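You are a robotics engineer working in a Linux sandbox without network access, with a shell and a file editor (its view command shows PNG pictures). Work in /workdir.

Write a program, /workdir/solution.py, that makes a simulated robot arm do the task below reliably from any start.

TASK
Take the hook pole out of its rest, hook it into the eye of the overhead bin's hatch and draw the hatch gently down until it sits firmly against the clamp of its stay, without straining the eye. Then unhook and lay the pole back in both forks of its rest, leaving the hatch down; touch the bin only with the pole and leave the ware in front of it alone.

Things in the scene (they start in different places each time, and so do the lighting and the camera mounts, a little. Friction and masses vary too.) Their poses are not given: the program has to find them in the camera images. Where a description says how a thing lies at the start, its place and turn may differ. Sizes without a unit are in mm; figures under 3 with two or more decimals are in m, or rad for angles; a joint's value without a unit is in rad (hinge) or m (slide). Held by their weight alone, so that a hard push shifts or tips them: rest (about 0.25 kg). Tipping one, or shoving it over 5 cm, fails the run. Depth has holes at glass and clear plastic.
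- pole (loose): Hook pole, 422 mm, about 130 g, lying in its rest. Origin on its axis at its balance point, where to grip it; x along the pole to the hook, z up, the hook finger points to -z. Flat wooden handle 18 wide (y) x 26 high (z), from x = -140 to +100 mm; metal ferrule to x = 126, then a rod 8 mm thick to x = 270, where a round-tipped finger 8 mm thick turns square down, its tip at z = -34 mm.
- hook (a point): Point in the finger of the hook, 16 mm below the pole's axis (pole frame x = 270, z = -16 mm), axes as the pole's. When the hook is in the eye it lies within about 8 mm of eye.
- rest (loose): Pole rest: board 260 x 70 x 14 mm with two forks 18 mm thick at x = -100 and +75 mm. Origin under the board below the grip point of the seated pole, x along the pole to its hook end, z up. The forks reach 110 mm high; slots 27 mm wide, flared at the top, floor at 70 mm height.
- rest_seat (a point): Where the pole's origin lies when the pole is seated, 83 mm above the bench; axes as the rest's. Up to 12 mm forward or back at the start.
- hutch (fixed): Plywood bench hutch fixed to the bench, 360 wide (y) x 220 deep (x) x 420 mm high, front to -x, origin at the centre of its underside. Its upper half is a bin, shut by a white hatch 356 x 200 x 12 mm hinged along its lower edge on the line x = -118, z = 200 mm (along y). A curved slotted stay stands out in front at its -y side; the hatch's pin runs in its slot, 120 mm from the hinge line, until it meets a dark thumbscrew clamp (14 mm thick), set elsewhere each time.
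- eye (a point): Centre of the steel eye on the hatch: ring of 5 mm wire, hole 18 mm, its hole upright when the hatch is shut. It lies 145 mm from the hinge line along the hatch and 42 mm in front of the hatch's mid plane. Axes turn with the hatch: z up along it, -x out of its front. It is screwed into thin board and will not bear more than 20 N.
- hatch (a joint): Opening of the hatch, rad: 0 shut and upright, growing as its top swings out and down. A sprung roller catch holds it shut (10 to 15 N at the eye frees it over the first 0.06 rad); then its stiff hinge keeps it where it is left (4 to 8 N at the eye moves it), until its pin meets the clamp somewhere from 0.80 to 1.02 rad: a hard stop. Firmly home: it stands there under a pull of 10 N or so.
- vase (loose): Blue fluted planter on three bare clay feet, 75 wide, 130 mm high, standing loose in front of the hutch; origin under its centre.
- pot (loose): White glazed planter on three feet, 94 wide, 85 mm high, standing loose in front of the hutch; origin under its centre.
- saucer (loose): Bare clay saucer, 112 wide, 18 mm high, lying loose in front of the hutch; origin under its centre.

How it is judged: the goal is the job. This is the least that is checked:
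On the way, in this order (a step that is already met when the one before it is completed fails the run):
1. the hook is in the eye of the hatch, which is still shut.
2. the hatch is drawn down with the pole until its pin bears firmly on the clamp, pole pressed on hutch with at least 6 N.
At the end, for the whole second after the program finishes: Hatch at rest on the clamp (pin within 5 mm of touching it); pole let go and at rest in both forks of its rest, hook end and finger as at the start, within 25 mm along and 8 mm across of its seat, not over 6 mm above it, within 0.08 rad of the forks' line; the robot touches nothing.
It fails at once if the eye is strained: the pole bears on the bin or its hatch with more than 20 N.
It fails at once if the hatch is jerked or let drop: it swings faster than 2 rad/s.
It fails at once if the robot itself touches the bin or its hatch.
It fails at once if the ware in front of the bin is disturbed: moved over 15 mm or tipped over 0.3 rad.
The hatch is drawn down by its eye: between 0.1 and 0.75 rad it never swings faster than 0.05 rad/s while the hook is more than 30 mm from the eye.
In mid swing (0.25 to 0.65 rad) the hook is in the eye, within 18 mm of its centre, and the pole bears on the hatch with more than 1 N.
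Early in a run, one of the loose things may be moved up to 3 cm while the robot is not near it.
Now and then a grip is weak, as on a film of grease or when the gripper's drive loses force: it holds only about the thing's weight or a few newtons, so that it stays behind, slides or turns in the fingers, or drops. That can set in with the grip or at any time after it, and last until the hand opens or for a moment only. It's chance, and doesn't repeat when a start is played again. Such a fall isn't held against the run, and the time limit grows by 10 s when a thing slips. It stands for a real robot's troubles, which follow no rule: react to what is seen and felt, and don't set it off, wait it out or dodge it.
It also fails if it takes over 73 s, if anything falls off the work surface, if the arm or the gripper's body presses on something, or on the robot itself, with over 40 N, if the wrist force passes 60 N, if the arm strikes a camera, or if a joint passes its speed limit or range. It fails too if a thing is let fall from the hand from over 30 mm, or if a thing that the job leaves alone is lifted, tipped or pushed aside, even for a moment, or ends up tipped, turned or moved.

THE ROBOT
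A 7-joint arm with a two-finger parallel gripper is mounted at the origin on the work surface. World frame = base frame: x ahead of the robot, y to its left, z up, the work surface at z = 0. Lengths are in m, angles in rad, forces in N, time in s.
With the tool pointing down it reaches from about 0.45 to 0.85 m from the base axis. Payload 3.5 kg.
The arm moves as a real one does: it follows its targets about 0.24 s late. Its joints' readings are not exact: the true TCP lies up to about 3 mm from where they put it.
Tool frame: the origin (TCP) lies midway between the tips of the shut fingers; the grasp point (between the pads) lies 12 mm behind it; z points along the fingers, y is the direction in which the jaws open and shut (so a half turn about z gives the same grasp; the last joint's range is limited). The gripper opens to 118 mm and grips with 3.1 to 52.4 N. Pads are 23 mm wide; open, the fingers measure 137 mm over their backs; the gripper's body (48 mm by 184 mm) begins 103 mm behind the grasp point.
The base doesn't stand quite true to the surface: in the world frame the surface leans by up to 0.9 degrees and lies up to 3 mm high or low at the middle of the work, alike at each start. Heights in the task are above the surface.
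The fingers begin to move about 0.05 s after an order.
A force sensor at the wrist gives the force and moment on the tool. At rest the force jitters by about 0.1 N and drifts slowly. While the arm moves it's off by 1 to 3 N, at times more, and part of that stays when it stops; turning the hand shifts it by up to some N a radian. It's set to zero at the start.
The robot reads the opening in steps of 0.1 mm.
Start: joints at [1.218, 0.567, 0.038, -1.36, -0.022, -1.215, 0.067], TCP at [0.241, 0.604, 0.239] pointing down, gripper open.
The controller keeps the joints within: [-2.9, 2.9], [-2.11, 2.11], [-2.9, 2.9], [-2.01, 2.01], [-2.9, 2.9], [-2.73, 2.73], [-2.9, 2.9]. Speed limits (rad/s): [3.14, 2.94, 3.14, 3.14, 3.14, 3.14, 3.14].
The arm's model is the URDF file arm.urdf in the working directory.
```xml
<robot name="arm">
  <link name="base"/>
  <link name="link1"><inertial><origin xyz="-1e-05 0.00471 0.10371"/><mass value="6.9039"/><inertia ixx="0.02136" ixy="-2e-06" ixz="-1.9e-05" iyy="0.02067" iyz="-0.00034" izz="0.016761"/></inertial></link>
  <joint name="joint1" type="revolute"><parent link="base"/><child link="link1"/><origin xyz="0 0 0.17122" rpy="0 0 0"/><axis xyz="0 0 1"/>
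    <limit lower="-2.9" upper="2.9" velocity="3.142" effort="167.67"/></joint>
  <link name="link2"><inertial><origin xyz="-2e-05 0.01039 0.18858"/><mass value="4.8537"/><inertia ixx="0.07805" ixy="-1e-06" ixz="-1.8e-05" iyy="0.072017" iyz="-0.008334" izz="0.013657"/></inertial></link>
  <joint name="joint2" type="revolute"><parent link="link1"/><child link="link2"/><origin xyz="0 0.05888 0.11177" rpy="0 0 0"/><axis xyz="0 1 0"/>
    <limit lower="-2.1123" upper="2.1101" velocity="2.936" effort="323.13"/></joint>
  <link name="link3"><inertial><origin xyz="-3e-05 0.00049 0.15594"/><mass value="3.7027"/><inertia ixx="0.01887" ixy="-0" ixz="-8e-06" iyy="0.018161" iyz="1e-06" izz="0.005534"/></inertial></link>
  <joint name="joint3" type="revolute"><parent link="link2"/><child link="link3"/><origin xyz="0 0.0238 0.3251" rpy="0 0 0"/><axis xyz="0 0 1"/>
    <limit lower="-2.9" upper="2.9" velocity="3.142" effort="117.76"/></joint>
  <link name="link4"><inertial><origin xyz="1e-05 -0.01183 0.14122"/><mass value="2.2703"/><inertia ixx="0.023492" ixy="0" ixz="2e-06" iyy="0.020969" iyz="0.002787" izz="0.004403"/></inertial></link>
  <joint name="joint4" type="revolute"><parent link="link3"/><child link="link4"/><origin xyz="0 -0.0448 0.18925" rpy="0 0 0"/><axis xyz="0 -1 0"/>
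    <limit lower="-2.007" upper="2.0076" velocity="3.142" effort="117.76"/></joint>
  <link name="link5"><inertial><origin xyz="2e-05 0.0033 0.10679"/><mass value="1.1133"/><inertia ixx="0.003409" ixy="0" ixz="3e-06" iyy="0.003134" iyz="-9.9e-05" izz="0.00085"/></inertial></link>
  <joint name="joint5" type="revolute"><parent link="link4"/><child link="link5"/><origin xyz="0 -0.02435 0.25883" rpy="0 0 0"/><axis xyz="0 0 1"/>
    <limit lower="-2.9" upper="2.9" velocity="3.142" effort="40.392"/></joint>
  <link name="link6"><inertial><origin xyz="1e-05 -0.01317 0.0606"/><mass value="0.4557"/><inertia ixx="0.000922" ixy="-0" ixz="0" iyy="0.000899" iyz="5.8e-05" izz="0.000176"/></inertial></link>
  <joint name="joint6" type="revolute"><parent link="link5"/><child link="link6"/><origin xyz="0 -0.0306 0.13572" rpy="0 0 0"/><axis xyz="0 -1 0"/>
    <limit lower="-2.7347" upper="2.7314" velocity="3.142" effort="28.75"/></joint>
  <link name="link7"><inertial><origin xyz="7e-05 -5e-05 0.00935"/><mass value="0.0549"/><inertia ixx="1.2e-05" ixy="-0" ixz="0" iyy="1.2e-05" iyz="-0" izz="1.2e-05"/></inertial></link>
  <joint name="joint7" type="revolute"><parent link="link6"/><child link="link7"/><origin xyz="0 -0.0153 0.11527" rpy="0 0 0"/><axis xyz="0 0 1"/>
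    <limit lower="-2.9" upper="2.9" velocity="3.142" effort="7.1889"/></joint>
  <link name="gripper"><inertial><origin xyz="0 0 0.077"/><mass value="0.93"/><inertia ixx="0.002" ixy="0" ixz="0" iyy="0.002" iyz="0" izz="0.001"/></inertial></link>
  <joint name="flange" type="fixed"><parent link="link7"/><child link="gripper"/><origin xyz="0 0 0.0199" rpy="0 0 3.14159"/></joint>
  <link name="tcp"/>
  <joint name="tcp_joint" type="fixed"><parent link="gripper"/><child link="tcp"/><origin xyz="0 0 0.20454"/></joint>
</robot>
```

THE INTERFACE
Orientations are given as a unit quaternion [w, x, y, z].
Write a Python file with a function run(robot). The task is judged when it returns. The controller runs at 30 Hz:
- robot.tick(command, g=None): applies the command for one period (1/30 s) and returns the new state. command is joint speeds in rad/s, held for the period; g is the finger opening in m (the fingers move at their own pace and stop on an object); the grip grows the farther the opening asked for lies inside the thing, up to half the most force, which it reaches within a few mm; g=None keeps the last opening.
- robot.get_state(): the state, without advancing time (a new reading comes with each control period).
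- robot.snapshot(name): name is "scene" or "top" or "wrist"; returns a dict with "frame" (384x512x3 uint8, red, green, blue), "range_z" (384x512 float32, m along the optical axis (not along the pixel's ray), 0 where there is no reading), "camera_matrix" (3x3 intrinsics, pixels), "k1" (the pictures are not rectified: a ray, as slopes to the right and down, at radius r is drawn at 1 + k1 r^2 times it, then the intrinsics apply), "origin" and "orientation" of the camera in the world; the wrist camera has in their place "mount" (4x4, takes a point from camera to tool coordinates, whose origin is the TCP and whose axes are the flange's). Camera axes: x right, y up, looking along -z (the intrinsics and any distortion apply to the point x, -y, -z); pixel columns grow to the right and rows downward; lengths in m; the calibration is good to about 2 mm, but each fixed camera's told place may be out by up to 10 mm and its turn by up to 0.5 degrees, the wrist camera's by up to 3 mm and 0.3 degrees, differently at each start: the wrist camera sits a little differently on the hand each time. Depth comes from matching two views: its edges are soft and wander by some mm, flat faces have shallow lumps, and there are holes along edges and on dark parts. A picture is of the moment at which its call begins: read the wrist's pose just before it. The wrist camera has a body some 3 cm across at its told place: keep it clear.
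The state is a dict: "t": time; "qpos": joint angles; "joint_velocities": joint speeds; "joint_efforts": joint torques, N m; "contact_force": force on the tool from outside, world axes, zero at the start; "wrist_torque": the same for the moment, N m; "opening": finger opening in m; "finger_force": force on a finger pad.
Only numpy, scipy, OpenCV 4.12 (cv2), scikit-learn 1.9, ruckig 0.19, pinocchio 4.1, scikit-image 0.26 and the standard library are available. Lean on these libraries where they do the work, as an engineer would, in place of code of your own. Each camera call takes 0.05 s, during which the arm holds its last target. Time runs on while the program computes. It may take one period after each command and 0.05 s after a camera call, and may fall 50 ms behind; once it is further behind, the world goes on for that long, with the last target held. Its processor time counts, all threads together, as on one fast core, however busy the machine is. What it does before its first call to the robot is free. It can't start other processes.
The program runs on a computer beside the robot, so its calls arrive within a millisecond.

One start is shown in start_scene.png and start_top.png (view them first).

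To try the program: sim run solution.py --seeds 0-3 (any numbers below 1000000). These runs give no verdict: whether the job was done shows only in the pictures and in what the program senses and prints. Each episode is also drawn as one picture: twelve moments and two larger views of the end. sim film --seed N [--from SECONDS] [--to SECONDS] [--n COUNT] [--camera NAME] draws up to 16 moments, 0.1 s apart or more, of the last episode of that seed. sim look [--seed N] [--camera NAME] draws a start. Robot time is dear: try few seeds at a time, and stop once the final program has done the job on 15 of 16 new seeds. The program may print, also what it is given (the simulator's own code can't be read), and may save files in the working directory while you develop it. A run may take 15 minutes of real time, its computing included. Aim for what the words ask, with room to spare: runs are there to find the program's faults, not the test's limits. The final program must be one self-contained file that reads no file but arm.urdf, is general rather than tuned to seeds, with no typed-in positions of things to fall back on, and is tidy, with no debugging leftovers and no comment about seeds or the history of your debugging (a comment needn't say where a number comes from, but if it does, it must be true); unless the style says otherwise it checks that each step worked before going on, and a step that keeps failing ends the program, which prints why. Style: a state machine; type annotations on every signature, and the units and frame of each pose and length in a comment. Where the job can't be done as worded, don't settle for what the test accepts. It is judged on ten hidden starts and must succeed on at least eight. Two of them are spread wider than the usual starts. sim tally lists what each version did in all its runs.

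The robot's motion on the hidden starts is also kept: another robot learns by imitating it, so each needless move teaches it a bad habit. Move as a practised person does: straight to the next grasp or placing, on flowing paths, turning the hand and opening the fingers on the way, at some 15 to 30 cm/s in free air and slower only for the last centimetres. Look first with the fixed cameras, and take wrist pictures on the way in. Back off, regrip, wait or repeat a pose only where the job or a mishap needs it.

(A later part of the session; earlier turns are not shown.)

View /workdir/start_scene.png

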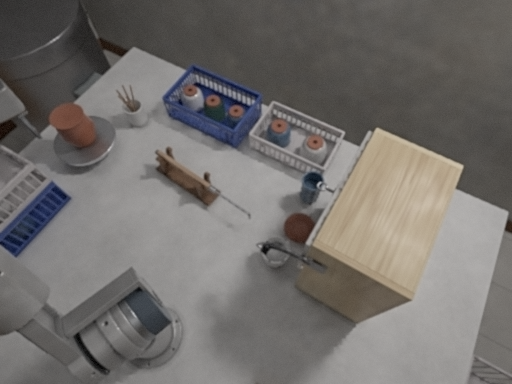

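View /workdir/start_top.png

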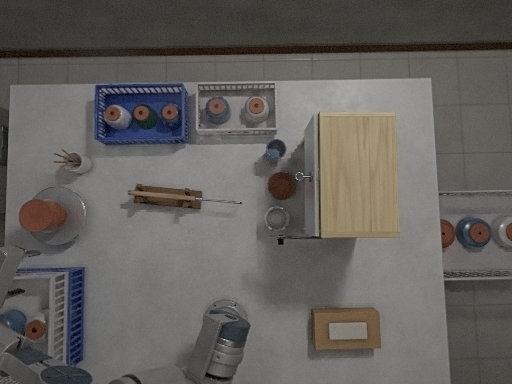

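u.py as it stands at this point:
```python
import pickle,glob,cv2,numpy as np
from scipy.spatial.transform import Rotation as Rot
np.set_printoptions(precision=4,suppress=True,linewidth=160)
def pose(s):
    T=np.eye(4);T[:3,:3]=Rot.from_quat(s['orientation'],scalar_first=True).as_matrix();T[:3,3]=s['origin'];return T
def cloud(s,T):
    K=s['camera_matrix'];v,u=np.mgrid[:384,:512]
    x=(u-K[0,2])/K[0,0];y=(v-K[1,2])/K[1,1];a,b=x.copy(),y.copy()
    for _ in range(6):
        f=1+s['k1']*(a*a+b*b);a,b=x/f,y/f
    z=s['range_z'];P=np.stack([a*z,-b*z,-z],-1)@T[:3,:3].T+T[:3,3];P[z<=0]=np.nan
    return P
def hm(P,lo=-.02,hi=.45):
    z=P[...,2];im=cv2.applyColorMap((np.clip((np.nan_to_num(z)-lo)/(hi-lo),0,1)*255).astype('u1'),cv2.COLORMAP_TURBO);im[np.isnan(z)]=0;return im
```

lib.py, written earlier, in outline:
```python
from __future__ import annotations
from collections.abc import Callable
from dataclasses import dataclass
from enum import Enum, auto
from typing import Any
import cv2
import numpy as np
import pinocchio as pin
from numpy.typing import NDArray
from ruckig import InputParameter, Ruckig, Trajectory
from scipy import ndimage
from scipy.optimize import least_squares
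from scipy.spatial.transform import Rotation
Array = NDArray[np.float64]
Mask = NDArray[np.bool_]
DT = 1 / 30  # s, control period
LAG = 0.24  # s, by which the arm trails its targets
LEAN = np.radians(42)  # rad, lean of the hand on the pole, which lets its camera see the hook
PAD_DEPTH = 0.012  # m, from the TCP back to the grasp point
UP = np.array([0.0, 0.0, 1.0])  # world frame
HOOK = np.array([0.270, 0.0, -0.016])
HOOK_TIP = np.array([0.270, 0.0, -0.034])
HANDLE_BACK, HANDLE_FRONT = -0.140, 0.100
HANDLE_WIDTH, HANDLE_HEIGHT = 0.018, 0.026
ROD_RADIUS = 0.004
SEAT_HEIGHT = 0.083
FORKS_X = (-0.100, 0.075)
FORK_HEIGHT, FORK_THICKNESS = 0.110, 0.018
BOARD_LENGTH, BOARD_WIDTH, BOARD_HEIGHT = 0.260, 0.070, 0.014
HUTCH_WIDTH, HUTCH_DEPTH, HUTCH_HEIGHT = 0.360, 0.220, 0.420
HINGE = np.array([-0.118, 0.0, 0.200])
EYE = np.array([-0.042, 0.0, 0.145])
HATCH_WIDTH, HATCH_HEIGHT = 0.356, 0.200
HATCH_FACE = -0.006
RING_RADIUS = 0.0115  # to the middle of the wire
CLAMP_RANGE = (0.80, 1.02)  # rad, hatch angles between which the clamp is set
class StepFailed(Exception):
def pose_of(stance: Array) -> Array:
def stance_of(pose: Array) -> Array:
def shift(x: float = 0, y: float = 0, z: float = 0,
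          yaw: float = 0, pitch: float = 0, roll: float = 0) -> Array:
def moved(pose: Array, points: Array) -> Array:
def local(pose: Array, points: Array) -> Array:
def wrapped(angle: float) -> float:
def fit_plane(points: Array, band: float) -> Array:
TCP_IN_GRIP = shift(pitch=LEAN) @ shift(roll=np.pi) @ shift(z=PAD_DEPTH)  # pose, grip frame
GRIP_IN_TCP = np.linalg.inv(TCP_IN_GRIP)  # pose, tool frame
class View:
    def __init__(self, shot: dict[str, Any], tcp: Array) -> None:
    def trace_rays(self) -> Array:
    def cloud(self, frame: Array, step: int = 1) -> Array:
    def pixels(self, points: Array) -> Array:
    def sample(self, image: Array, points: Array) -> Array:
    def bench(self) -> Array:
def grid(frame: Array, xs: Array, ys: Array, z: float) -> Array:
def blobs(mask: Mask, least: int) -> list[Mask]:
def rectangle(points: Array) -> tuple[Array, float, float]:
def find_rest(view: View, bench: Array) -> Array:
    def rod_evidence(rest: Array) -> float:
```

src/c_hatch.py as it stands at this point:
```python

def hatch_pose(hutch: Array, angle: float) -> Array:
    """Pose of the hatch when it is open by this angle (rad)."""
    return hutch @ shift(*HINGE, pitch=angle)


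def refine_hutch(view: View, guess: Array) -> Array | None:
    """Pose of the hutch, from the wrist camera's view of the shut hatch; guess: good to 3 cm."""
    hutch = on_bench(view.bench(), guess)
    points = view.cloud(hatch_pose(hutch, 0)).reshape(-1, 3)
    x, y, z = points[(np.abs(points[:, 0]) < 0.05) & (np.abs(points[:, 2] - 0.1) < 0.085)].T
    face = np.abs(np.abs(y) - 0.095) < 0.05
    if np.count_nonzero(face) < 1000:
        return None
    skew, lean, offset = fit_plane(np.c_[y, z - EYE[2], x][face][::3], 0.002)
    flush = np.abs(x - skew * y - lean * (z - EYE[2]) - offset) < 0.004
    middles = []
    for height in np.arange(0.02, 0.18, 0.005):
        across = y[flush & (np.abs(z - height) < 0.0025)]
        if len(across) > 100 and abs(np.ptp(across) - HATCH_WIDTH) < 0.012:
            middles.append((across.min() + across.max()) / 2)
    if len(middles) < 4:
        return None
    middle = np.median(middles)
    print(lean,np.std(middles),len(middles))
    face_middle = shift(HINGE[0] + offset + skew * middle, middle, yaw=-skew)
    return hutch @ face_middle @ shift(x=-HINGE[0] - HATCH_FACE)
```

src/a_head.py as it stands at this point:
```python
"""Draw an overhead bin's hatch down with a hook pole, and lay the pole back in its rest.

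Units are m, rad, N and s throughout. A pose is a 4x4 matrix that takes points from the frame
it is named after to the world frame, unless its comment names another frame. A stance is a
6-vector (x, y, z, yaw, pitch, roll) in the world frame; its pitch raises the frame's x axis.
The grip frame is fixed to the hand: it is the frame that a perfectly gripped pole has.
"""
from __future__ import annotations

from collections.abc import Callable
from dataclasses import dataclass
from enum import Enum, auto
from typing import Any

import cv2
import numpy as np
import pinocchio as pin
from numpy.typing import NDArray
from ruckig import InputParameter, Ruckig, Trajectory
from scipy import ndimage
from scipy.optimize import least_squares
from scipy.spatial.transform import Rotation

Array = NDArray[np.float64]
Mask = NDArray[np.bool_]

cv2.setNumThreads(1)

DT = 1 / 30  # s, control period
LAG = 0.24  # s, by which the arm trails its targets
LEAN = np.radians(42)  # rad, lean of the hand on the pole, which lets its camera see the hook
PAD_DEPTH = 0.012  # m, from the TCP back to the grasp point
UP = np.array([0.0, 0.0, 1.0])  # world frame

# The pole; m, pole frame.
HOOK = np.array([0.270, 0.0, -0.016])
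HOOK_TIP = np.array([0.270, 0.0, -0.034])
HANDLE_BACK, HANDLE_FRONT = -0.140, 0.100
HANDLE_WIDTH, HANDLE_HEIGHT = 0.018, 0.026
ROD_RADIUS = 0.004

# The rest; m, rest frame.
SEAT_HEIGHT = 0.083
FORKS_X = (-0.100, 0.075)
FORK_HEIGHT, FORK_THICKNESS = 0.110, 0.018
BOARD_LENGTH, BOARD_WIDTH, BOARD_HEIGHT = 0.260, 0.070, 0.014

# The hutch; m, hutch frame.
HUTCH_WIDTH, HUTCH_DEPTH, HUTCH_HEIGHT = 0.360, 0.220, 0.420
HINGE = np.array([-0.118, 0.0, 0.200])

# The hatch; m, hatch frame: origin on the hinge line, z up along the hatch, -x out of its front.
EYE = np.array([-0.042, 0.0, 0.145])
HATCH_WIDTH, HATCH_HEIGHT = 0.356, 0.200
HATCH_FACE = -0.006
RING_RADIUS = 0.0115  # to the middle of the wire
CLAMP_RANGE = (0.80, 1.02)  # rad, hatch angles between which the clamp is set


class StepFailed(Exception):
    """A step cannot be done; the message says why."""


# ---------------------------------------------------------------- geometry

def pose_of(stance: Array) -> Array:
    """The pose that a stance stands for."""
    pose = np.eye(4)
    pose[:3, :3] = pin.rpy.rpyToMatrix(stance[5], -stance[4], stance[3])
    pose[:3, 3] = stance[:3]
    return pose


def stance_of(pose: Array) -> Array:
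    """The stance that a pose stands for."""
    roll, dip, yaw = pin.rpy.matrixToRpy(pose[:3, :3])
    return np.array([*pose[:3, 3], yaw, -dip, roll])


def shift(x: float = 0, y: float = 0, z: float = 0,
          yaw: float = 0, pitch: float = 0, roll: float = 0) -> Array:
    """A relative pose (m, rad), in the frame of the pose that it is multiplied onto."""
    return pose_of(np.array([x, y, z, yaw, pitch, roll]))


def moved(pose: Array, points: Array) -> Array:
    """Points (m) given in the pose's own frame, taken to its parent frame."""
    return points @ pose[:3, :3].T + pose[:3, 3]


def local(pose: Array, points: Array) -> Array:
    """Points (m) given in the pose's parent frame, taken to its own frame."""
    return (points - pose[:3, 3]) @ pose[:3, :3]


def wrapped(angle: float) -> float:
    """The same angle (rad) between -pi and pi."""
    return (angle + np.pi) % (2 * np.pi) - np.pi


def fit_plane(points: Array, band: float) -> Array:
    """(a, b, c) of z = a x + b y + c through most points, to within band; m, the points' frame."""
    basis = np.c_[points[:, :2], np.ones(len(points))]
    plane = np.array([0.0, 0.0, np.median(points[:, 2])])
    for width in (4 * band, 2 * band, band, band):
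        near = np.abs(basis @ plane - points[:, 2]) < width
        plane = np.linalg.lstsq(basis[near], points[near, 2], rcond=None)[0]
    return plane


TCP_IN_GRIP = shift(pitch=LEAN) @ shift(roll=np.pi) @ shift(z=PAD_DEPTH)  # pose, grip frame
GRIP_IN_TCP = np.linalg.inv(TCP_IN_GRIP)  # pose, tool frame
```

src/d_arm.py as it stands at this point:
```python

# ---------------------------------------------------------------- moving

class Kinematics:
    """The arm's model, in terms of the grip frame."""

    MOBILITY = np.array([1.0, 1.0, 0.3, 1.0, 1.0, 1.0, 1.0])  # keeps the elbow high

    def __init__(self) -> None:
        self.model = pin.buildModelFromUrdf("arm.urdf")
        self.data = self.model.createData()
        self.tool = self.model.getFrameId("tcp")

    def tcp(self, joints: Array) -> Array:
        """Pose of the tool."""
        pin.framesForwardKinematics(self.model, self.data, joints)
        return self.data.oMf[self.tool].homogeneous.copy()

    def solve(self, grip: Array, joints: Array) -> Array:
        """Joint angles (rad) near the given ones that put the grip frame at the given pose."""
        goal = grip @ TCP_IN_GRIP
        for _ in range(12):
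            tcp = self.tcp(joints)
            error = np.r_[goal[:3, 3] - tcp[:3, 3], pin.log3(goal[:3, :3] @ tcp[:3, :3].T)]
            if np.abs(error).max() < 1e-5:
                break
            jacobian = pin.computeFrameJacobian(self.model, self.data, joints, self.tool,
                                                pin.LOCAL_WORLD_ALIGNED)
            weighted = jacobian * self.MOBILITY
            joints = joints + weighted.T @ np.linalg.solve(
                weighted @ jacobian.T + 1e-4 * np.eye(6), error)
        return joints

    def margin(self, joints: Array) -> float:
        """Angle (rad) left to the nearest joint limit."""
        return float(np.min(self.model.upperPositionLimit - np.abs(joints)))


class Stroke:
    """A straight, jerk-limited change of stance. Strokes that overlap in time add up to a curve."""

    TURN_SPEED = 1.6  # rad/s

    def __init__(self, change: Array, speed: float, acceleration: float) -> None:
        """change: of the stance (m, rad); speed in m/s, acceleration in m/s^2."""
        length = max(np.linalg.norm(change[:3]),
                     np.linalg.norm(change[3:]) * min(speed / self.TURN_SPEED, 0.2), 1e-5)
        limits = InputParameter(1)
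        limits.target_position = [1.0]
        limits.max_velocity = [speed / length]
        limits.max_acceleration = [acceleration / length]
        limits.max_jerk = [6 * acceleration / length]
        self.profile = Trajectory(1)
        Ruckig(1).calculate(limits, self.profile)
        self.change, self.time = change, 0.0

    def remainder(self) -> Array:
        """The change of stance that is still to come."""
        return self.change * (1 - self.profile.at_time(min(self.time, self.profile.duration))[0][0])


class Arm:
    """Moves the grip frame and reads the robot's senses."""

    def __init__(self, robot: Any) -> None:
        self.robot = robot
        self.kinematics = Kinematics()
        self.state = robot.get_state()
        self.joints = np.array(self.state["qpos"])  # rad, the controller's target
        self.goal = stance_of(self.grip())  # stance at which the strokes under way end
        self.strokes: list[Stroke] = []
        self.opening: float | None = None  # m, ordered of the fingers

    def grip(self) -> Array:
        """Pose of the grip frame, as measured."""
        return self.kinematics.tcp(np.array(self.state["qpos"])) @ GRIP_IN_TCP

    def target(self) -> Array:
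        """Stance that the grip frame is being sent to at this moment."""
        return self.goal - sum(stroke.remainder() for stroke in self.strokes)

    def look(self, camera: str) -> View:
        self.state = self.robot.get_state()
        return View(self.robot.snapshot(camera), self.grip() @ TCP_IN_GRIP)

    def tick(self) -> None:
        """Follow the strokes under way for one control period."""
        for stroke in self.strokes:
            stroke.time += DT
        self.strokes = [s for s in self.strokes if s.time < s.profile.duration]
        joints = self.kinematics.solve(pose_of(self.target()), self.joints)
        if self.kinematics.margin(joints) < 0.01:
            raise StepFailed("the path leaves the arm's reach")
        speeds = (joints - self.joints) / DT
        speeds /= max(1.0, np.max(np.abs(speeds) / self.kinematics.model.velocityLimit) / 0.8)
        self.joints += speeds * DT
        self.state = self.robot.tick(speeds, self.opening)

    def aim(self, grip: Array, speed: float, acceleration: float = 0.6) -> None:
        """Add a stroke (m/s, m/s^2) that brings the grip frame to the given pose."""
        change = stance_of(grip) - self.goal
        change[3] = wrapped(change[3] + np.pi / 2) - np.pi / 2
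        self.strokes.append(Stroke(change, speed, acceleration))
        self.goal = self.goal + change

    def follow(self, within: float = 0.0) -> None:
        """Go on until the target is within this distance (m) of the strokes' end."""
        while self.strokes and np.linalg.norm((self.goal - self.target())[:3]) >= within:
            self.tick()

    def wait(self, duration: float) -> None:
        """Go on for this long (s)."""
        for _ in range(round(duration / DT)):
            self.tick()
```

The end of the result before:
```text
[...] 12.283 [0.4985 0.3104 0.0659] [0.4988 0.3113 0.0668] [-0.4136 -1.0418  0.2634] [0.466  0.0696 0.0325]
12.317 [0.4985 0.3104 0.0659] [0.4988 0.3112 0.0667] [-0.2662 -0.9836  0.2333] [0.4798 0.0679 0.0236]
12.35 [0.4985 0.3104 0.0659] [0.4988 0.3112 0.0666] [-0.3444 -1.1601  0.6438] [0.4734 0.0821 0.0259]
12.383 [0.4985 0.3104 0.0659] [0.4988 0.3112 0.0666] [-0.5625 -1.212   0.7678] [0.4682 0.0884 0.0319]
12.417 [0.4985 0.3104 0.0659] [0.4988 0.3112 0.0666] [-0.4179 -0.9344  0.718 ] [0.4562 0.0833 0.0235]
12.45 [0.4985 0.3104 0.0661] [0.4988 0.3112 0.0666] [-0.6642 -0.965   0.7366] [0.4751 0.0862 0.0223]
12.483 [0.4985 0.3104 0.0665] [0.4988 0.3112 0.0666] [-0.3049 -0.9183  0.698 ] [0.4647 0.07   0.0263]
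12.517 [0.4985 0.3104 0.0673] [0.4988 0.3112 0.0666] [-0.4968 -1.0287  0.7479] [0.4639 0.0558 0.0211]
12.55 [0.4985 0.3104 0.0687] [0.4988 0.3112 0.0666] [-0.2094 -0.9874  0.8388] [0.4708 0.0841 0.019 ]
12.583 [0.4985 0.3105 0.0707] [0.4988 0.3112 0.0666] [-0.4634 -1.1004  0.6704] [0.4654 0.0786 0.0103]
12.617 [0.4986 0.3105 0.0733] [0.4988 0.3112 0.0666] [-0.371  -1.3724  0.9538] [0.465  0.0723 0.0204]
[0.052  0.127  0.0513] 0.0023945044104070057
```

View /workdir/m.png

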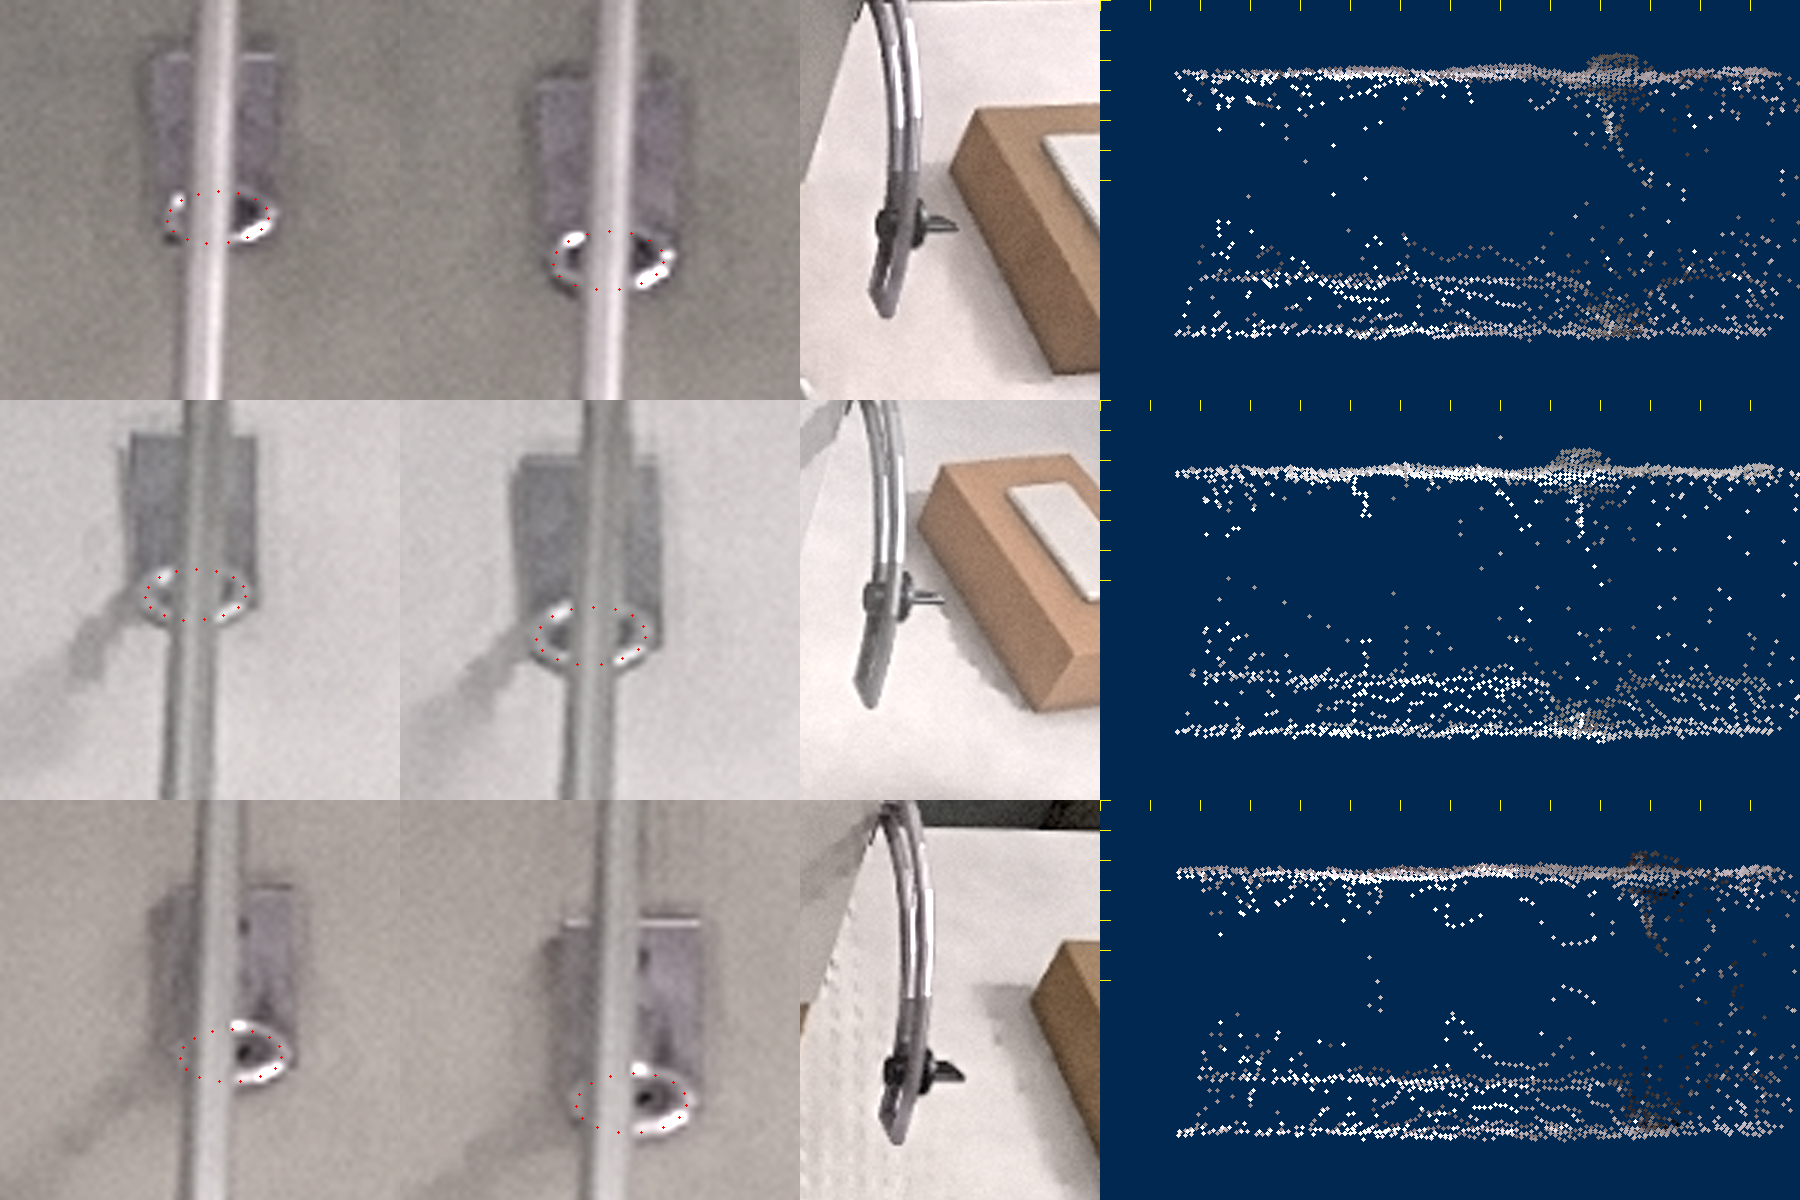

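```bash
cd /workdir; python3 - <<'E'
import re
s=open('src/c_hatch.py').read()
s=s.replace("    print(lean,np.std(middles),len(middles))\n","")
s=s.replace("for height in np.arange(0.02, 0.18, 0.005):","for height in np.arange(0.018, 0.095, 0.004):  # below the stay")
s=s.replace("np.abs(z - height) < 0.0025","np.abs(z - height) < 0.002")
s+='''
def measure_hatch(view: View, hutch: Array) -> float | None:
    """Angle (rad) by which the hatch is open."""
    hinge = hatch_pose(hutch, 0)
    x, y, z = view.cloud(hinge, 2).reshape(-1, 3).T
    radius, angle = np.hypot(x, z), np.arctan2(-x, z)
    panel = ((np.abs(np.abs(y) - 0.095) < 0.05) & (np.abs(radius - 0.125) < 0.065)
             & (angle > -0.1) & (angle < CLAMP_RANGE[1] + 0.2))
    if np.count_nonzero(panel) < 100:
        return None
    seen_from = local(hatch_pose(hutch, np.median(angle[panel])), view.camera[:3, 3])
    return float(np.median(angle[panel] - np.sign(seen_from[0]) * HATCH_FACE / radius[panel]))


def measure_clamp(view: View, hutch: Array) -> float | None:
    """Hatch angle (rad) at which the pin meets the clamp, whose head stands proud of the stay."""
    x, y, z = view.cloud(hatch_pose(hutch, 0)).reshape(-1, 3).T
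    stay = (np.abs(y + HATCH_WIDTH / 2) < 0.015) & (np.abs(np.hypot(x, z) - PIN_REACH) < 0.015)
    y, angle = y[stay], np.arctan2(-x[stay], z[stay])
    open_part = (angle > 0.5) & (angle < 1.3)
    if np.count_nonzero(open_part) < 100:
        return None
    proud = y - np.median(y[open_part]) > 0.003
    head = angle[proud & (np.abs(angle - PIN_TO_CLAMP - np.mean(CLAMP_RANGE)) < 0.21)]
    if len(head) < 12:
        return None
    head = head[np.abs(head - np.median(head)) < 0.08]
    if len(head) < 12:
        return None
    return float(np.mean(np.percentile(head, [10, 90]))) - PIN_TO_CLAMP


class Relief:
    """Heights of the things on the bench, the pole left out, widened by a safety margin."""

    CELL = 0.005  # m
    SPAN = 1.2  # m, from the robot's base to the map's edges

    def __init__(self, view: View, bench: Array, rest: Array) -> None:
        points = view.cloud(bench).reshape(-1, 3)
        points = points[(np.abs(points[:, 2] - 0.135) < 0.115)
                        & (np.abs(points[:, :2]).max(axis=1) < self.SPAN)]
        x, y, _ = local(np.linalg.inv(bench) @ rest, points).T
        points = points[(np.abs(y) > 0.055) | (np.abs(x - 0.065) > 0.235)]
        self.heights = np.zeros((round(2 * self.SPAN / self.CELL) + 1,) * 2, np.float32)
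        np.maximum.at(self.heights, self.cells(points), points[:, 2] + 0.01)
        self.heights = cv2.dilate(self.heights, cv2.getStructuringElement(cv2.MORPH_ELLIPSE, (13, 13)))

    def cells(self, points: Array) -> tuple[NDArray[np.int_], ...]:
        """Map indices of points (m, world frame)."""
        return tuple(((points[:, :2] + self.SPAN) / self.CELL).astype(int).T)

    def headroom(self, points: Array, rest: Array) -> float:
        """Least height (m) of the points (m, world frame) over the bench, its things and the rest."""
        x, y, z = local(rest, points).T
        beside = np.abs(y) < BOARD_WIDTH / 2 + 0.025
        on_fork = np.min(np.abs(x[:, None] - FORKS_X), axis=1) < FORK_THICKNESS / 2 + 0.02
        of_rest = beside * np.where(on_fork, FORK_HEIGHT,
                                    BOARD_HEIGHT * (np.abs(x) < BOARD_LENGTH / 2 + 0.03))
        return float(np.min(z - np.maximum(self.heights[self.cells(points)], of_rest)))

'''
open('src/c_hatch.py','w').write(s)
s=open('src/a_head.py').read()
s=s.replace("RING_RADIUS = 0.0115  # to the middle of the wire\n","RING_RADIUS, WIRE_RADIUS = 0.0115, 0.0025  # the first to the middle of the wire\nPIN_REACH = 0.120\nPIN_TO_CLAMP = 0.09  # rad, from the pin at its stop to the middle of the clamp\n")
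s=s.replace("from scipy.optimize import least_squares\n","")
open('src/a_head.py','w').write(s)
s=open('src/c_fit.py').read()
s+='''
def follow_rest(view: View, rest: Array) -> Array | None:
    """Pose of the rest, from the two prongs of its front fork, which show beside the held pole."""
    x, y, z = view.cloud(rest)[view.warmth > wood_threshold(view)].T
    tops = (np.abs(z - FORK_HEIGHT + 0.003) < 0.005) & (np.hypot(x - FORKS_X[1], y) < 0.08)
    if np.count_nonzero(tops) < 40:
        return None
    points = np.c_[x, y][tops]
    on_left = points[:, 1] > np.mean(np.percentile(points[:, 1], [5, 95]))
    left, right = (np.percentile(points[side], [5, 95], axis=0).mean(axis=0)
                   for side in (on_left, ~on_left))
    if not 0.04 < np.linalg.norm(left - right) < 0.07:
        return None
    middle = (left + right) / 2
    print('prongs',middle,left-right)
    if np.linalg.norm(middle - (FORKS_X[1], 0)) < 0.004:
        return rest
    yaw = np.arctan2(right[0] - left[0], left[1] - right[1])
    return rest @ shift(*middle, yaw=yaw if abs(yaw) > 0.05 else 0.0) @ shift(x=-FORKS_X[1])

'''
open('src/c_fit.py','w').write(s)

s=open('src/d_arm.py').read()
i=s.index('class Arm:')
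s=s[:i]+'''class Arm:
    """Moves the grip frame and reads the robot's senses."""

    SHUTTER = 0.05  # s, for which a camera call holds the target

    def __init__(self, robot: Any) -> None:
        self.robot = robot
        self.kinematics = Kinematics()
        self.state = robot.get_state()
        self.joints = np.array(self.state["qpos"])  # rad, the controller's target
        self.goal = stance_of(self.grip())  # stance at which the strokes under way end
        self.strokes: list[Stroke] = []
        self.arrears = 0.0  # s, of the strokes' time, to make up after a picture
        self.opening: float | None = None  # m, ordered of the fingers
        self.wrenches: deque[Array] = deque([np.zeros(6)], maxlen=6)  # N and N m, world axes

    def grip(self) -> Array:
        """Pose of the grip frame, as measured."""
        return self.kinematics.tcp(np.array(self.state["qpos"])) @ GRIP_IN_TCP

    def target(self) -> Array:
        """Stance that the grip frame is being sent to at this moment."""
        return self.goal - sum(stroke.remainder() for stroke in self.strokes)

    def wrench(self, periods: int = 2) -> Array:
        """Force (N) and moment (N m) on the tool, world axes, averaged over the last periods."""
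        return np.mean(list(self.wrenches)[-periods:], axis=0)

    def look(self, camera: str) -> View:
        """Take a picture. The strokes run ahead before it and catch up after it, to stay smooth."""
        if self.strokes:
            self.arrears = self.SHUTTER / 2
            self.tick()
            self.arrears = self.SHUTTER / 2
        self.state = self.robot.get_state()
        return View(self.robot.snapshot(camera), self.grip() @ TCP_IN_GRIP)

    def tick(self) -> None:
        """Follow the strokes under way for one control period."""
        for stroke in self.strokes:
            stroke.time += DT + self.arrears
        self.arrears = 0.0
        self.strokes = [s for s in self.strokes if s.time < s.profile.duration]
        joints = self.kinematics.solve(pose_of(self.target()), self.joints)
        if self.kinematics.margin(joints) < 0.01:
            raise StepFailed("the path leaves the arm's reach")
        speeds = (joints - self.joints) / DT
        speeds /= max(1.0, np.max(np.abs(speeds) / self.kinematics.model.velocityLimit) / 0.85)
        self.joints += speeds * DT
        self.state = self.robot.tick(speeds, self.opening)
        self.wrenches.append(np.r_[self.state["contact_force"], self.state["wrist_torque"]])

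    def change_to(self, grip: Array) -> Array:
        """Change of stance from the goal to this pose, turning the way the last joint can go."""
        change = stance_of(grip) - self.goal
        last_joint = self.joints[-1] - (self.goal - self.target())[3]
        change[3] = last_joint + wrapped(change[3] - last_joint)
        return change

    def aim(self, grip: Array, speed: float, acceleration: float = 0.6) -> None:
        """Add a stroke (m/s, m/s^2) that brings the grip frame to the given pose."""
        change = self.change_to(grip)
        self.strokes.append(Stroke(change, speed, acceleration))
        self.goal = self.goal + change

    def steer(self, grip: Array) -> None:
        """Set the goal, for one period, to a pose close to the last."""
        self.goal = self.goal + self.change_to(grip)
        self.tick()

    def halt(self) -> None:
        """Drop the strokes under way and stay where the hand is."""
        self.goal, self.strokes = self.target(), []
        self.goal += self.change_to(self.grip())

    def until(self, done: Callable[[], bool], blocked: Callable[[], bool] | None) -> bool:
        """Go on until done; halt and return False if blocked first."""
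        while not done():
            self.tick()
            if blocked is not None and blocked():
                self.halt()
                return False
        return True

    def follow(self, within: float, blocked: Callable[[], bool] | None = None) -> bool:
        """Go on until the target is within this distance (m) of the goal."""
        return self.until(lambda: not self.strokes
                          or np.linalg.norm((self.goal - self.target())[:3]) < within, blocked)

    def wait(self, duration: float, blocked: Callable[[], bool] | None = None) -> bool:
        """Go on for this long (s)."""
        end = self.state["t"] + duration - DT / 2
        return self.until(lambda: self.state["t"] >= end, blocked)

    def arrive(self, blocked: Callable[[], bool] | None = None) -> bool:
        """Go on until the hand itself is at the goal."""
        return self.follow(0.0, blocked) and self.wait(LAG, blocked)

    def touch_guard(self, force: float, moment: float) -> Callable[[], bool]:
        """A test of whether the load on the tool has changed from now by so much (N, N m)."""
        before = self.wrench(4)

        def touched() -> bool:
            change = self.wrench() - before
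            return np.linalg.norm(change[:3]) > force or np.linalg.norm(change[3:]) > moment

        return touched

'''
open('src/d_arm.py','w').write(s)
s=open('src/a_head.py').read()
s=s.replace("from collections.abc","from collections import deque\nfrom collections.abc")
open('src/a_head.py','w').write(s)
E
cat > src/e_job.py <<'E'

# ---------------------------------------------------------------- the pole's way with the hatch

@dataclass
class Swing:
    """How the pole lies while it draws the hatch.

    A pinch grip bears little moment, so the pole can only pull along itself: its handle has to
    sink as the eye's path turns downward, and is turned aside if something stands beneath it.
    """

    yaw: float  # rad, of the pole in the hutch frame
    last_pitch: float  # rad, of the pole at the widest opening

    FIRST_PITCH = 0.12  # rad, of the pole at the shut hatch
    BITE = 0.015  # m, from the pole's axis down to where the finger bears on the ring
    CLEAR = 0.034  # m, along the finger, from being in the eye to being well clear of it

    def pitch(self, angle: float) -> float:
        """Pitch (rad) of the pole at this hatch angle (rad)."""
        return self.FIRST_PITCH + (self.last_pitch - self.FIRST_PITCH) * angle / CLAMP_RANGE[1]

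    def pole(self, hutch: Array, angle: float, taut: float = 0.0) -> Array:
        """Pose of the pole in the eye; taut goes from 0 (mid hole) to 1 (bearing on the ring)."""
        eye = HINGE + moved(shift(pitch=angle), EYE)
        tilt = angle - self.pitch(angle)
        play = RING_RADIUS * np.cos(tilt) - WIRE_RADIUS - ROD_RADIUS
        return (hutch @ shift(*eye, yaw=self.yaw, pitch=self.pitch(angle))
                @ shift(x=-HOOK[0] - taut * play, z=self.BITE - RING_RADIUS * np.sin(tilt)))

    def above(self, hutch: Array, angle: float) -> Array:
        """Pose of the pole with its finger just over the eye."""
        return self.pole(hutch, angle) @ shift(z=self.CLEAR)

    def outside(self, hutch: Array, angle: float, distance: float) -> Array:
        """Pose of the pole this far (m) in front of the eye, its handle high over the rest."""
        hook = moved(self.above(hutch, angle), HOOK)
        yaw = stance_of(hutch)[3] + self.yaw
        return (shift(*hook, yaw=yaw) @ shift(x=-distance, z=0.005, pitch=min(self.pitch(angle), 0.22))
                @ shift(*-HOOK))

    def leverage(self) -> float:
        """Share of the pull that turns the hatch at the widest opening."""
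        descent = CLAMP_RANGE[1] + np.arctan2(RING_RADIUS - EYE[0], EYE[2])
        return (np.cos(descent) * np.cos(self.last_pitch) * np.cos(self.yaw)
                + np.sin(descent) * np.sin(self.last_pitch))


# Points (m, grip frame) on the undersides of the pole, the gripper's body and the wrist.
UNDERSIDE = np.vstack([
    [(x, 0.0, -HANDLE_HEIGHT / 2) for x in np.arange(-0.155, 0.15, 0.015)],
    moved(TCP_IN_GRIP, np.array([(-0.024, y, z) for y in np.linspace(-0.092, 0.092, 7)
                                 for z in (-0.115, -0.15)])),
    moved(TCP_IN_GRIP, np.array([(-0.055, y, z) for y in (-0.04, 0.0, 0.04)
                                 for z in np.linspace(-0.19, -0.37, 7)])),
])


def plan_swing(arm: Arm, relief: Relief, hutch: Array, rest: Array) -> Swing:
    """The swing with the best leverage that is within reach and clear of everything."""
    swings = [Swing(yaw, pitch) for yaw in np.linspace(-0.4, 0.4, 17)
              for pitch in np.linspace(0.2, 0.5, 7)]
    angles = CLAMP_RANGE[1] * np.array([1.0, 0.9, 0.8, 0.7, 0.6, 0.4, 0.0])
    for swing in sorted(swings, key=Swing.leverage, reverse=True):
        poles = (swing.pole(hutch, angle) for angle in angles)
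        if any(relief.headroom(moved(pole, UNDERSIDE), rest) < 0.018 for pole in poles):
            continue
        joints, margin = arm.joints, np.inf
        for angle in angles[::-2]:
            joints = arm.kinematics.solve(swing.pole(hutch, angle), joints)
            margin = min(margin, arm.kinematics.margin(joints))
        if margin > 0.1:
            return swing
    raise StepFailed("there is no room to swing the pole")


def hook_shift(before: Array, after: Array) -> float:
    """Distance (m) that the hook has moved between two poses of the pole in the same frame."""
    return float(np.linalg.norm(moved(after, HOOK) - moved(before, HOOK)))


# ---------------------------------------------------------------- the job

class Step(Enum):
    SURVEY = auto()
    GRASP = auto()
    LIFT = auto()
    CARRY = auto()
    HOOK = auto()
    DRAW = auto()
    UNHOOK = auto()
    SEAT = auto()
    RELEASE = auto()
    DONE = auto()


class Job:
    """The state machine. Each step checks its own outcome and names the step to follow."""

    MOST_TRIES = 5  # of any one step
    FAST = 0.28  # m/s, in free air
    OPEN, SHUT = 0.048, 0.006  # m, openings ordered of the fingers
    MOST_PULL = 17.0  # N
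    CREEP = 0.025  # rad/s, of the hatch on to the clamp

    rest: Array  # pose
    hutch: Array  # pose
    relief: Relief
    swing: Swing

    def __init__(self, robot: Any) -> None:
        self.arm = Arm(robot)
        self.held = np.eye(4)  # pose of the pole, grip frame
        self.angle = 0.0  # rad, of the hatch
        self.clamp: float | None = None  # rad, hatch angle at the clamp, once it has been seen
        self.slips = 0  # since the pole was last gripped
        self.home = False  # whether the hatch has been pressed on the clamp

    def run(self) -> None:
        steps = {Step.SURVEY: self.survey, Step.GRASP: self.grasp, Step.LIFT: self.lift,
                 Step.CARRY: self.carry, Step.HOOK: self.hook, Step.DRAW: self.draw,
                 Step.UNHOOK: self.unhook, Step.SEAT: self.seat, Step.RELEASE: self.release}
        tries = dict.fromkeys(steps, 0)
        step = Step.SURVEY
        try:
            while step is not Step.DONE:
                tries[step] += 1
                if tries[step] > self.MOST_TRIES:
                    raise StepFailed("it keeps failing")
                print(step.name,round(self.arm.state['t'],2))  #DBG
                step = steps[step]()
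            print("Done: the hatch is on its clamp and the pole is in its rest.")
        except StepFailed as failure:
            print(f"Stopped at step {step.name}: {failure}.")

    def aim_pole(self, pole: Array, speed: float, acceleration: float = 0.6) -> None:
        """Add a stroke (m/s, m/s^2) that brings the held pole to the given pose."""
        self.arm.aim(pole @ np.linalg.inv(self.held), speed, acceleration)

    def hand_empty(self) -> bool:
        return self.arm.state["opening"] < HANDLE_WIDTH - 0.005

    def check_hold(self, view: View) -> bool:
        """Note how the pole lies in the hand; False if it has slipped."""
        held = None if self.hand_empty() else locate_held_pole(view)
        if held is None:
            raise StepFailed("the pole has dropped out of the hand")
        steady = hook_shift(self.held, held) < 0.006
        if not steady: print('slip',self.arm.state['t'],stance_of(held))  #DBG
        self.held = held
        self.slips += not steady
        return steady

    def survey(self) -> Step:
        view = self.arm.look("top")
        bench = view.bench()
        self.rest, self.hutch = find_rest(view, bench), find_hutch(view, bench)
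        self.relief = Relief(view, bench, self.rest)
        self.arm.opening = self.OPEN
        self.arm.aim(self.rest @ shift(x=-0.02, z=SEAT_HEIGHT + 0.085), self.FAST)
        self.arm.follow(0.03)
        return Step.GRASP

    def grasp(self) -> Step:
        """From over the rest, close in on the pole's balance point and grip it."""
        arm = self.arm
        for height, speed, within in ((0.03, 0.15, 0.02), (0.0, 0.08, 0.0)):
            view = arm.look("wrist")
            pole = locate_seated_pole(view, self.rest)
            if pole is None:
                arm.arrive()
                return Step.GRASP
            self.rest = on_bench(view.bench(), pole)
            arm.aim(pole @ shift(z=height), speed)
            arm.follow(within, None) if height else None
        rest = locate_rest(view, self.rest)
        self.rest = self.rest if rest is None else rest
        arm.arrive()
        arm.opening = self.SHUT
        arm.wait(0.4)
        self.held, self.slips = np.eye(4), 0
        if abs(arm.state["opening"] - HANDLE_WIDTH) > 0.003:
            return Step.RELEASE
        return Step.LIFT

    def lift(self) -> Step:
        """Raise the pole out of the forks and see that it has come along."""
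        arm = self.arm
        arm.aim(shift(z=0.075) @ pose_of(arm.goal), 0.2)
        self.swing = plan_swing(arm, self.relief, self.hutch, self.rest)
        print(self.swing)  #DBG
        arm.follow(0.03)
        held = locate_held_pole(arm.look("wrist"))
        if held is None:
            arm.opening = self.OPEN
            arm.arrive()
            return Step.GRASP
        self.held = held
        print('held',stance_of(held))  #DBG
        return Step.CARRY if hook_shift(np.eye(4), held) < 0.012 else Step.SEAT

    def carry(self) -> Step:
        """Bring the hook over the eye, looking at the hatch on the way in."""
        arm = self.arm
        self.aim_pole(self.swing.outside(self.hutch, self.angle, 0.06), self.FAST)
        arm.follow(0.025, self.hand_empty)
        if not self.sight_eye():
            arm.arrive()
            return Step.CARRY
        if self.slips > 1:
            return Step.SEAT
        self.aim_pole(self.swing.above(self.hutch, self.angle), 0.15)
        arm.follow(0.006, self.hand_empty)
        return Step.HOOK

    def sight_eye(self) -> bool:
        """Note where the hook, the hatch and the clamp are; False if the hatch is not made out."""
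        view = self.arm.look("wrist")
        self.check_hold(view)
        if self.angle > 0:
            angle = measure_hatch(view, self.hutch)
            self.angle = self.angle if angle is None else angle
            return angle is not None
        hutch = refine_hutch(view, self.hutch)
        if hutch is None:
            return False
        self.hutch = hutch
        clamp = measure_clamp(view, hutch)
        self.clamp = self.clamp if clamp is None else clamp
        print('hutch',stance_of(hutch),clamp,stance_of(self.held))  #DBG
        return True

    def hook(self) -> Step:
        """Lower the finger into the eye."""
        arm = self.arm
        self.sight_eye()
        self.aim_pole(self.swing.above(self.hutch, self.angle), 0.1, 1.0)
        arm.follow(0.004)
        self.aim_pole(self.swing.pole(self.hutch, self.angle), 0.05, 0.3)
        arm.follow(0.028)
        if arm.arrive(arm.touch_guard(5.0, 0.35)):
            return Step.DRAW
        print("The finger missed the eye.")
        return Step.UNHOOK

    def draw(self) -> Step:
        """Draw the hatch along its arc and press it on the clamp."""
        arm = self.arm
        unloaded = arm.wrench(4)[:3]
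        start = self.angle
        creep_from = (CLAMP_RANGE[0] if self.clamp is None else self.clamp) - 0.03
        angle, rate, taut, running, pressed = start, 0.0, 0.0, self.MOST_PULL, 0
        next_look, deadline = start + 0.09, arm.state["t"] + 20
        while pressed < 10:
            pull = float(np.linalg.norm(arm.wrench()[:3] - unloaded))
            if angle < creep_from:
                wanted = min(0.1 if angle < start + 0.07 else 0.4,
                             self.CREEP + np.sqrt(2 * 0.5 * (creep_from - angle)),
                             0.06 * (self.MOST_PULL - pull))
                rate = min(wanted, rate + 0.8 * DT)
            else:
                running = min(running, float(np.linalg.norm(arm.wrench(6)[:3] - unloaded)))
                firm = np.clip(running + 4.0, 11.5, self.MOST_PULL - 1.5)
                rate = min(self.CREEP, 0.008 * (firm - pull))
                pressed += pull > firm - 1.0
            if taut < 1:
                taut, rate = min(1.0, taut + DT / 0.35), 0.0
            angle += rate * DT
            arm.steer(self.swing.pole(self.hutch, angle, taut) @ np.linalg.inv(self.held))
            DRAWLOG.append((arm.state['t'],angle,rate,pull,*local(arm.grip(),arm.grip()[:3,3]+arm.wrench(1)[:3]-unloaded)))  #DBG
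            if angle > next_look or self.hand_empty():
                next_look = angle + 0.2
                view = arm.look("wrist")
                self.check_hold(view)
                print('draw',round(angle,3),measure_hatch(view,self.hutch),stance_of(self.held),round(pull,1)) if 0 else print('draw',round(angle,3),measure_hatch(view,self.hutch),stance_of(locate_held_pole(view)),round(pull,1))  #DBG
            if angle > CLAMP_RANGE[1] + 0.08 or arm.state["t"] > deadline:
                break
        view = arm.look("wrist")
        print('pressed',angle,self.clamp,measure_hatch(view,self.hutch),running,pull)  #DBG
        self.angle = measure_hatch(view, self.hutch)
        self.home = pressed >= 10
        self.unloaded=unloaded  #DBG
        return Step.UNHOOK

    def unhook(self) -> Step:
        """Slacken, lift the finger out of the eye and draw back."""
        arm = self.arm
        self.aim_pole(self.swing.pole(self.hutch, self.angle), 0.03, 0.3)
        arm.follow(0.001)
        self.aim_pole(self.swing.above(self.hutch, self.angle), 0.08, 0.4)
        arm.follow(0.004)
        print('bias',arm.wrench(4)[:3]-self.unloaded)  #DBG
        self.aim_pole(self.swing.outside(self.hutch, self.angle, 0.05), 0.2)
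        arm.follow(0.03)
        view = arm.look("wrist")
        print('after',measure_hatch(view,self.hutch))  #DBG
        self.check_hold(view)
        return Step.SEAT

    def seat(self) -> Step:
        """Bring the pole over the rest and lower it on to the forks."""
        arm = self.arm
        self.aim_pole(self.rest @ shift(z=SEAT_HEIGHT + 0.06), self.FAST)
        arm.follow(0.005, self.hand_empty)
        view = arm.look("wrist")
        self.check_hold(view)
        rest = follow_rest(view, self.rest)
        self.rest = self.rest if rest is None else rest
        self.aim_pole(self.rest @ shift(z=SEAT_HEIGHT + 0.06), 0.15)
        arm.follow(0.008)
        self.aim_pole(self.rest @ shift(z=SEAT_HEIGHT + 0.003), 0.12)
        arm.follow(0.002)
        touched = arm.touch_guard(3.0, 0.25)
        self.aim_pole(self.rest @ shift(z=SEAT_HEIGHT - 0.004), 0.008)
        print('touch',not arm.arrive(touched),stance_of(np.linalg.inv(self.rest)@arm.grip()@self.held))  #DBG
        return Step.RELEASE

    def release(self) -> Step:
        """Let go, rise, and see that the pole lies in its seat."""
        arm = self.arm
        arm.opening = self.OPEN
        arm.wait(0.2)
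        arm.aim(self.rest @ shift(x=-0.01, z=SEAT_HEIGHT + 0.06), 0.2)
        arm.arrive()
        view = arm.look("wrist")
        pole, rest = locate_seated_pole(view, self.rest), locate_rest(view, self.rest)
        print('seated',stance_of(np.linalg.inv(rest)@pole),stance_of(np.linalg.inv(self.rest)@rest))  #DBG
        return Step.DONE if self.home else Step.GRASP


def run(robot: Any) -> None:
    Job(robot).run()
E
cat > src/z_dbg.py <<'E'
DRAWLOG=[]
def run(robot):
    robot=Rec(robot)
    try: Job(robot).run()
    finally:
        robot.S.append(('log',DRAWLOG,None));robot.save('r')
E
cat > build.sh <<'E'
cd /workdir
cat src/a_head.py src/b_view.py src/c_fit.py src/c_hatch.py src/d_arm.py src/e_job.py > lib.py
cat lib.py src/log.py src/z_dbg.py > x.py
grep -v '#DBG' lib.py > solution.py
E
sh build.sh; python3 - <<'E'
from u import *
from lib import *
K=Kinematics()
for f in sorted(glob.glob('d/x2*')):
    L,S=pickle.load(open(f,'rb'))
    v=View(S[0][2],np.eye(4));h0=find_hutch(v,v.bench());r0=find_rest(v,v.bench())
    W=[View(x,K.tcp(st['qpos'])) for n,st,x in S if n=='wrist']
    for v in W[3:7]:
        h=refine_hutch(v,h0)
        if h is not None:print(stance_of(h),measure_clamp(v,h),measure_hatch(v,h))
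    r=locate_rest(W[1],r0)
    for v in W[7:10]: print(follow_rest(v,r) is None)
E
sim run x.py --seeds 1
```

```text
[ 0.4572 -0.4701 -0.0011 -1.631   0.0105 -0.0103] 0.9163280284404755 None
[ 0.4564 -0.4707 -0.0013 -1.6312  0.0095 -0.0103] 0.9302639847993851 -0.0008431642000730072
[ 0.4556 -0.4707 -0.0013 -1.6316  0.0091 -0.0104] 0.9353115952014924 -0.0007066477650038636
[ 0.4555 -0.4707 -0.0012 -1.6314  0.0088 -0.0101] 0.9397041803598404 -8.805842913584341e-05
True
prongs [ 0.076  -0.0017] [0.0033 0.0525]
False
prongs [ 0.0752 -0.0015] [0.0005 0.051 ]
False
[ 0.4621 -0.4503 -0.0006 -1.7259  0.0105 -0.0082] 0.8749098873138429 None
[ 0.4609 -0.4501 -0.0007 -1.7264  0.01   -0.0085] 0.8567666536569596 0.0008825844644035422
[ 0.4612 -0.45   -0.0007 -1.7262  0.0099 -0.0082] 0.8763059264421463 0.0003780618086165338
[ 0.4609 -0.4501 -0.0006 -1.7266  0.0095 -0.0081] 0.8703377461433411 0.0006542163646714588
True
prongs [ 0.0747 -0.0007] [0.0003 0.0507]
False
prongs [ 0.0748 -0.0002] [0.0001 0.0522]
False
[ 0.5041 -0.4527  0.0008 -1.5565  0.0097 -0.0098] 1.0233392751216888 -0.00857169303467064
[ 0.5033 -0.4526  0.0007 -1.5562  0.0092 -0.0099] 1.032413194179535 0.0007063086139286537
[ 0.5034 -0.4523  0.0007 -1.5563  0.0089 -0.0097] 1.013970181941986 0.00016892101029081924
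[ 0.5034 -0.4524  0.0009 -1.557   0.0088 -0.0095] 1.0133412218093871 3.843934533324933e-05
True
prongs [ 0.0747 -0.0016] [0.0001 0.0502]
False
prongs [ 0.0749 -0.0015] [0.0005 0.05  ]
False
seed 1: ran (21.9 s)
  peaks (forces smoothed over 0.04 s; joint_speed as a share of its limit): {'wrist_N': 12.03, 'joint_speed': 0.54}
  printed:
    SURVEY 0.0
    GRASP 2.05
    LIFT 3.98
    Swing(yaw=np.float64(0.0), last_pitch=np.float64(0.5))
    held [-0.0005  0.0021 -0.0017 -0.002   0.0003  0.    ]
    CARRY 4.52
    hutch [ 0.462  -0.4492 -0.0006 -1.7257  0.0103 -0.0081] 0.870664489865303 [-0.0005  0.0021 -0.0016 -0.0022 -0.0005  0.    ]
    HOOK 6.85
    hutch [ 0.461  -0.4501 -0.0006 -1.7275  0.0098 -0.0081] 0.867035368680954 [-0.0005  0.002  -0.0016 -0.0008 -0.0007 -0.    ]
    DRAW 8.17
    draw 0.094 0.025114457689168302 [-0.001   0.002  -0.0015  0.0037  0.0021 -0.    ] 7.8
    draw 0.301 0.1916882716757164 [-0.0005  0.0019 -0.0016  0.0023  0.0024 -0.    ] 4.2
    draw 0.514 0.4028625376317915 [-0.001   0.002  -0.0016  0.0001  0.0005  0.    ] 3.8
    draw 0.726 0.6100575296522949 [-0.001   0.0021 -0.0017 -0.0013  0.0016  0.    ] 3.4
    pressed 0.8965188833008935 0.867035368680954 0.8473041480849255 2.1634748747204773 12.354794853794917
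    UNHOOK 14.57
    bias [-0.4552  2.2151 -2.7054]
    after 0.8629803150207506
    SEAT 16.45
    prongs [ 0.0749 -0.001 ] [0.0003 0.051 ]
    touch True [-0.0003  0.0004  0.083   0.0002 -0.0008  0.0013]
    RELEASE 19.28
    seated [-0.0007  0.0006  0.0829  0.0044 -0.0029  0.    ] [ 0.0002 -0.0005  0.     -0.0002  0.      0.0001]
    Done: the hatch is on its clamp and the pole is in its rest.
    saved d/r_31751441.pkl
seed 1 drawn, picture: /workdir/pics/film_15_1.png
1 run
```

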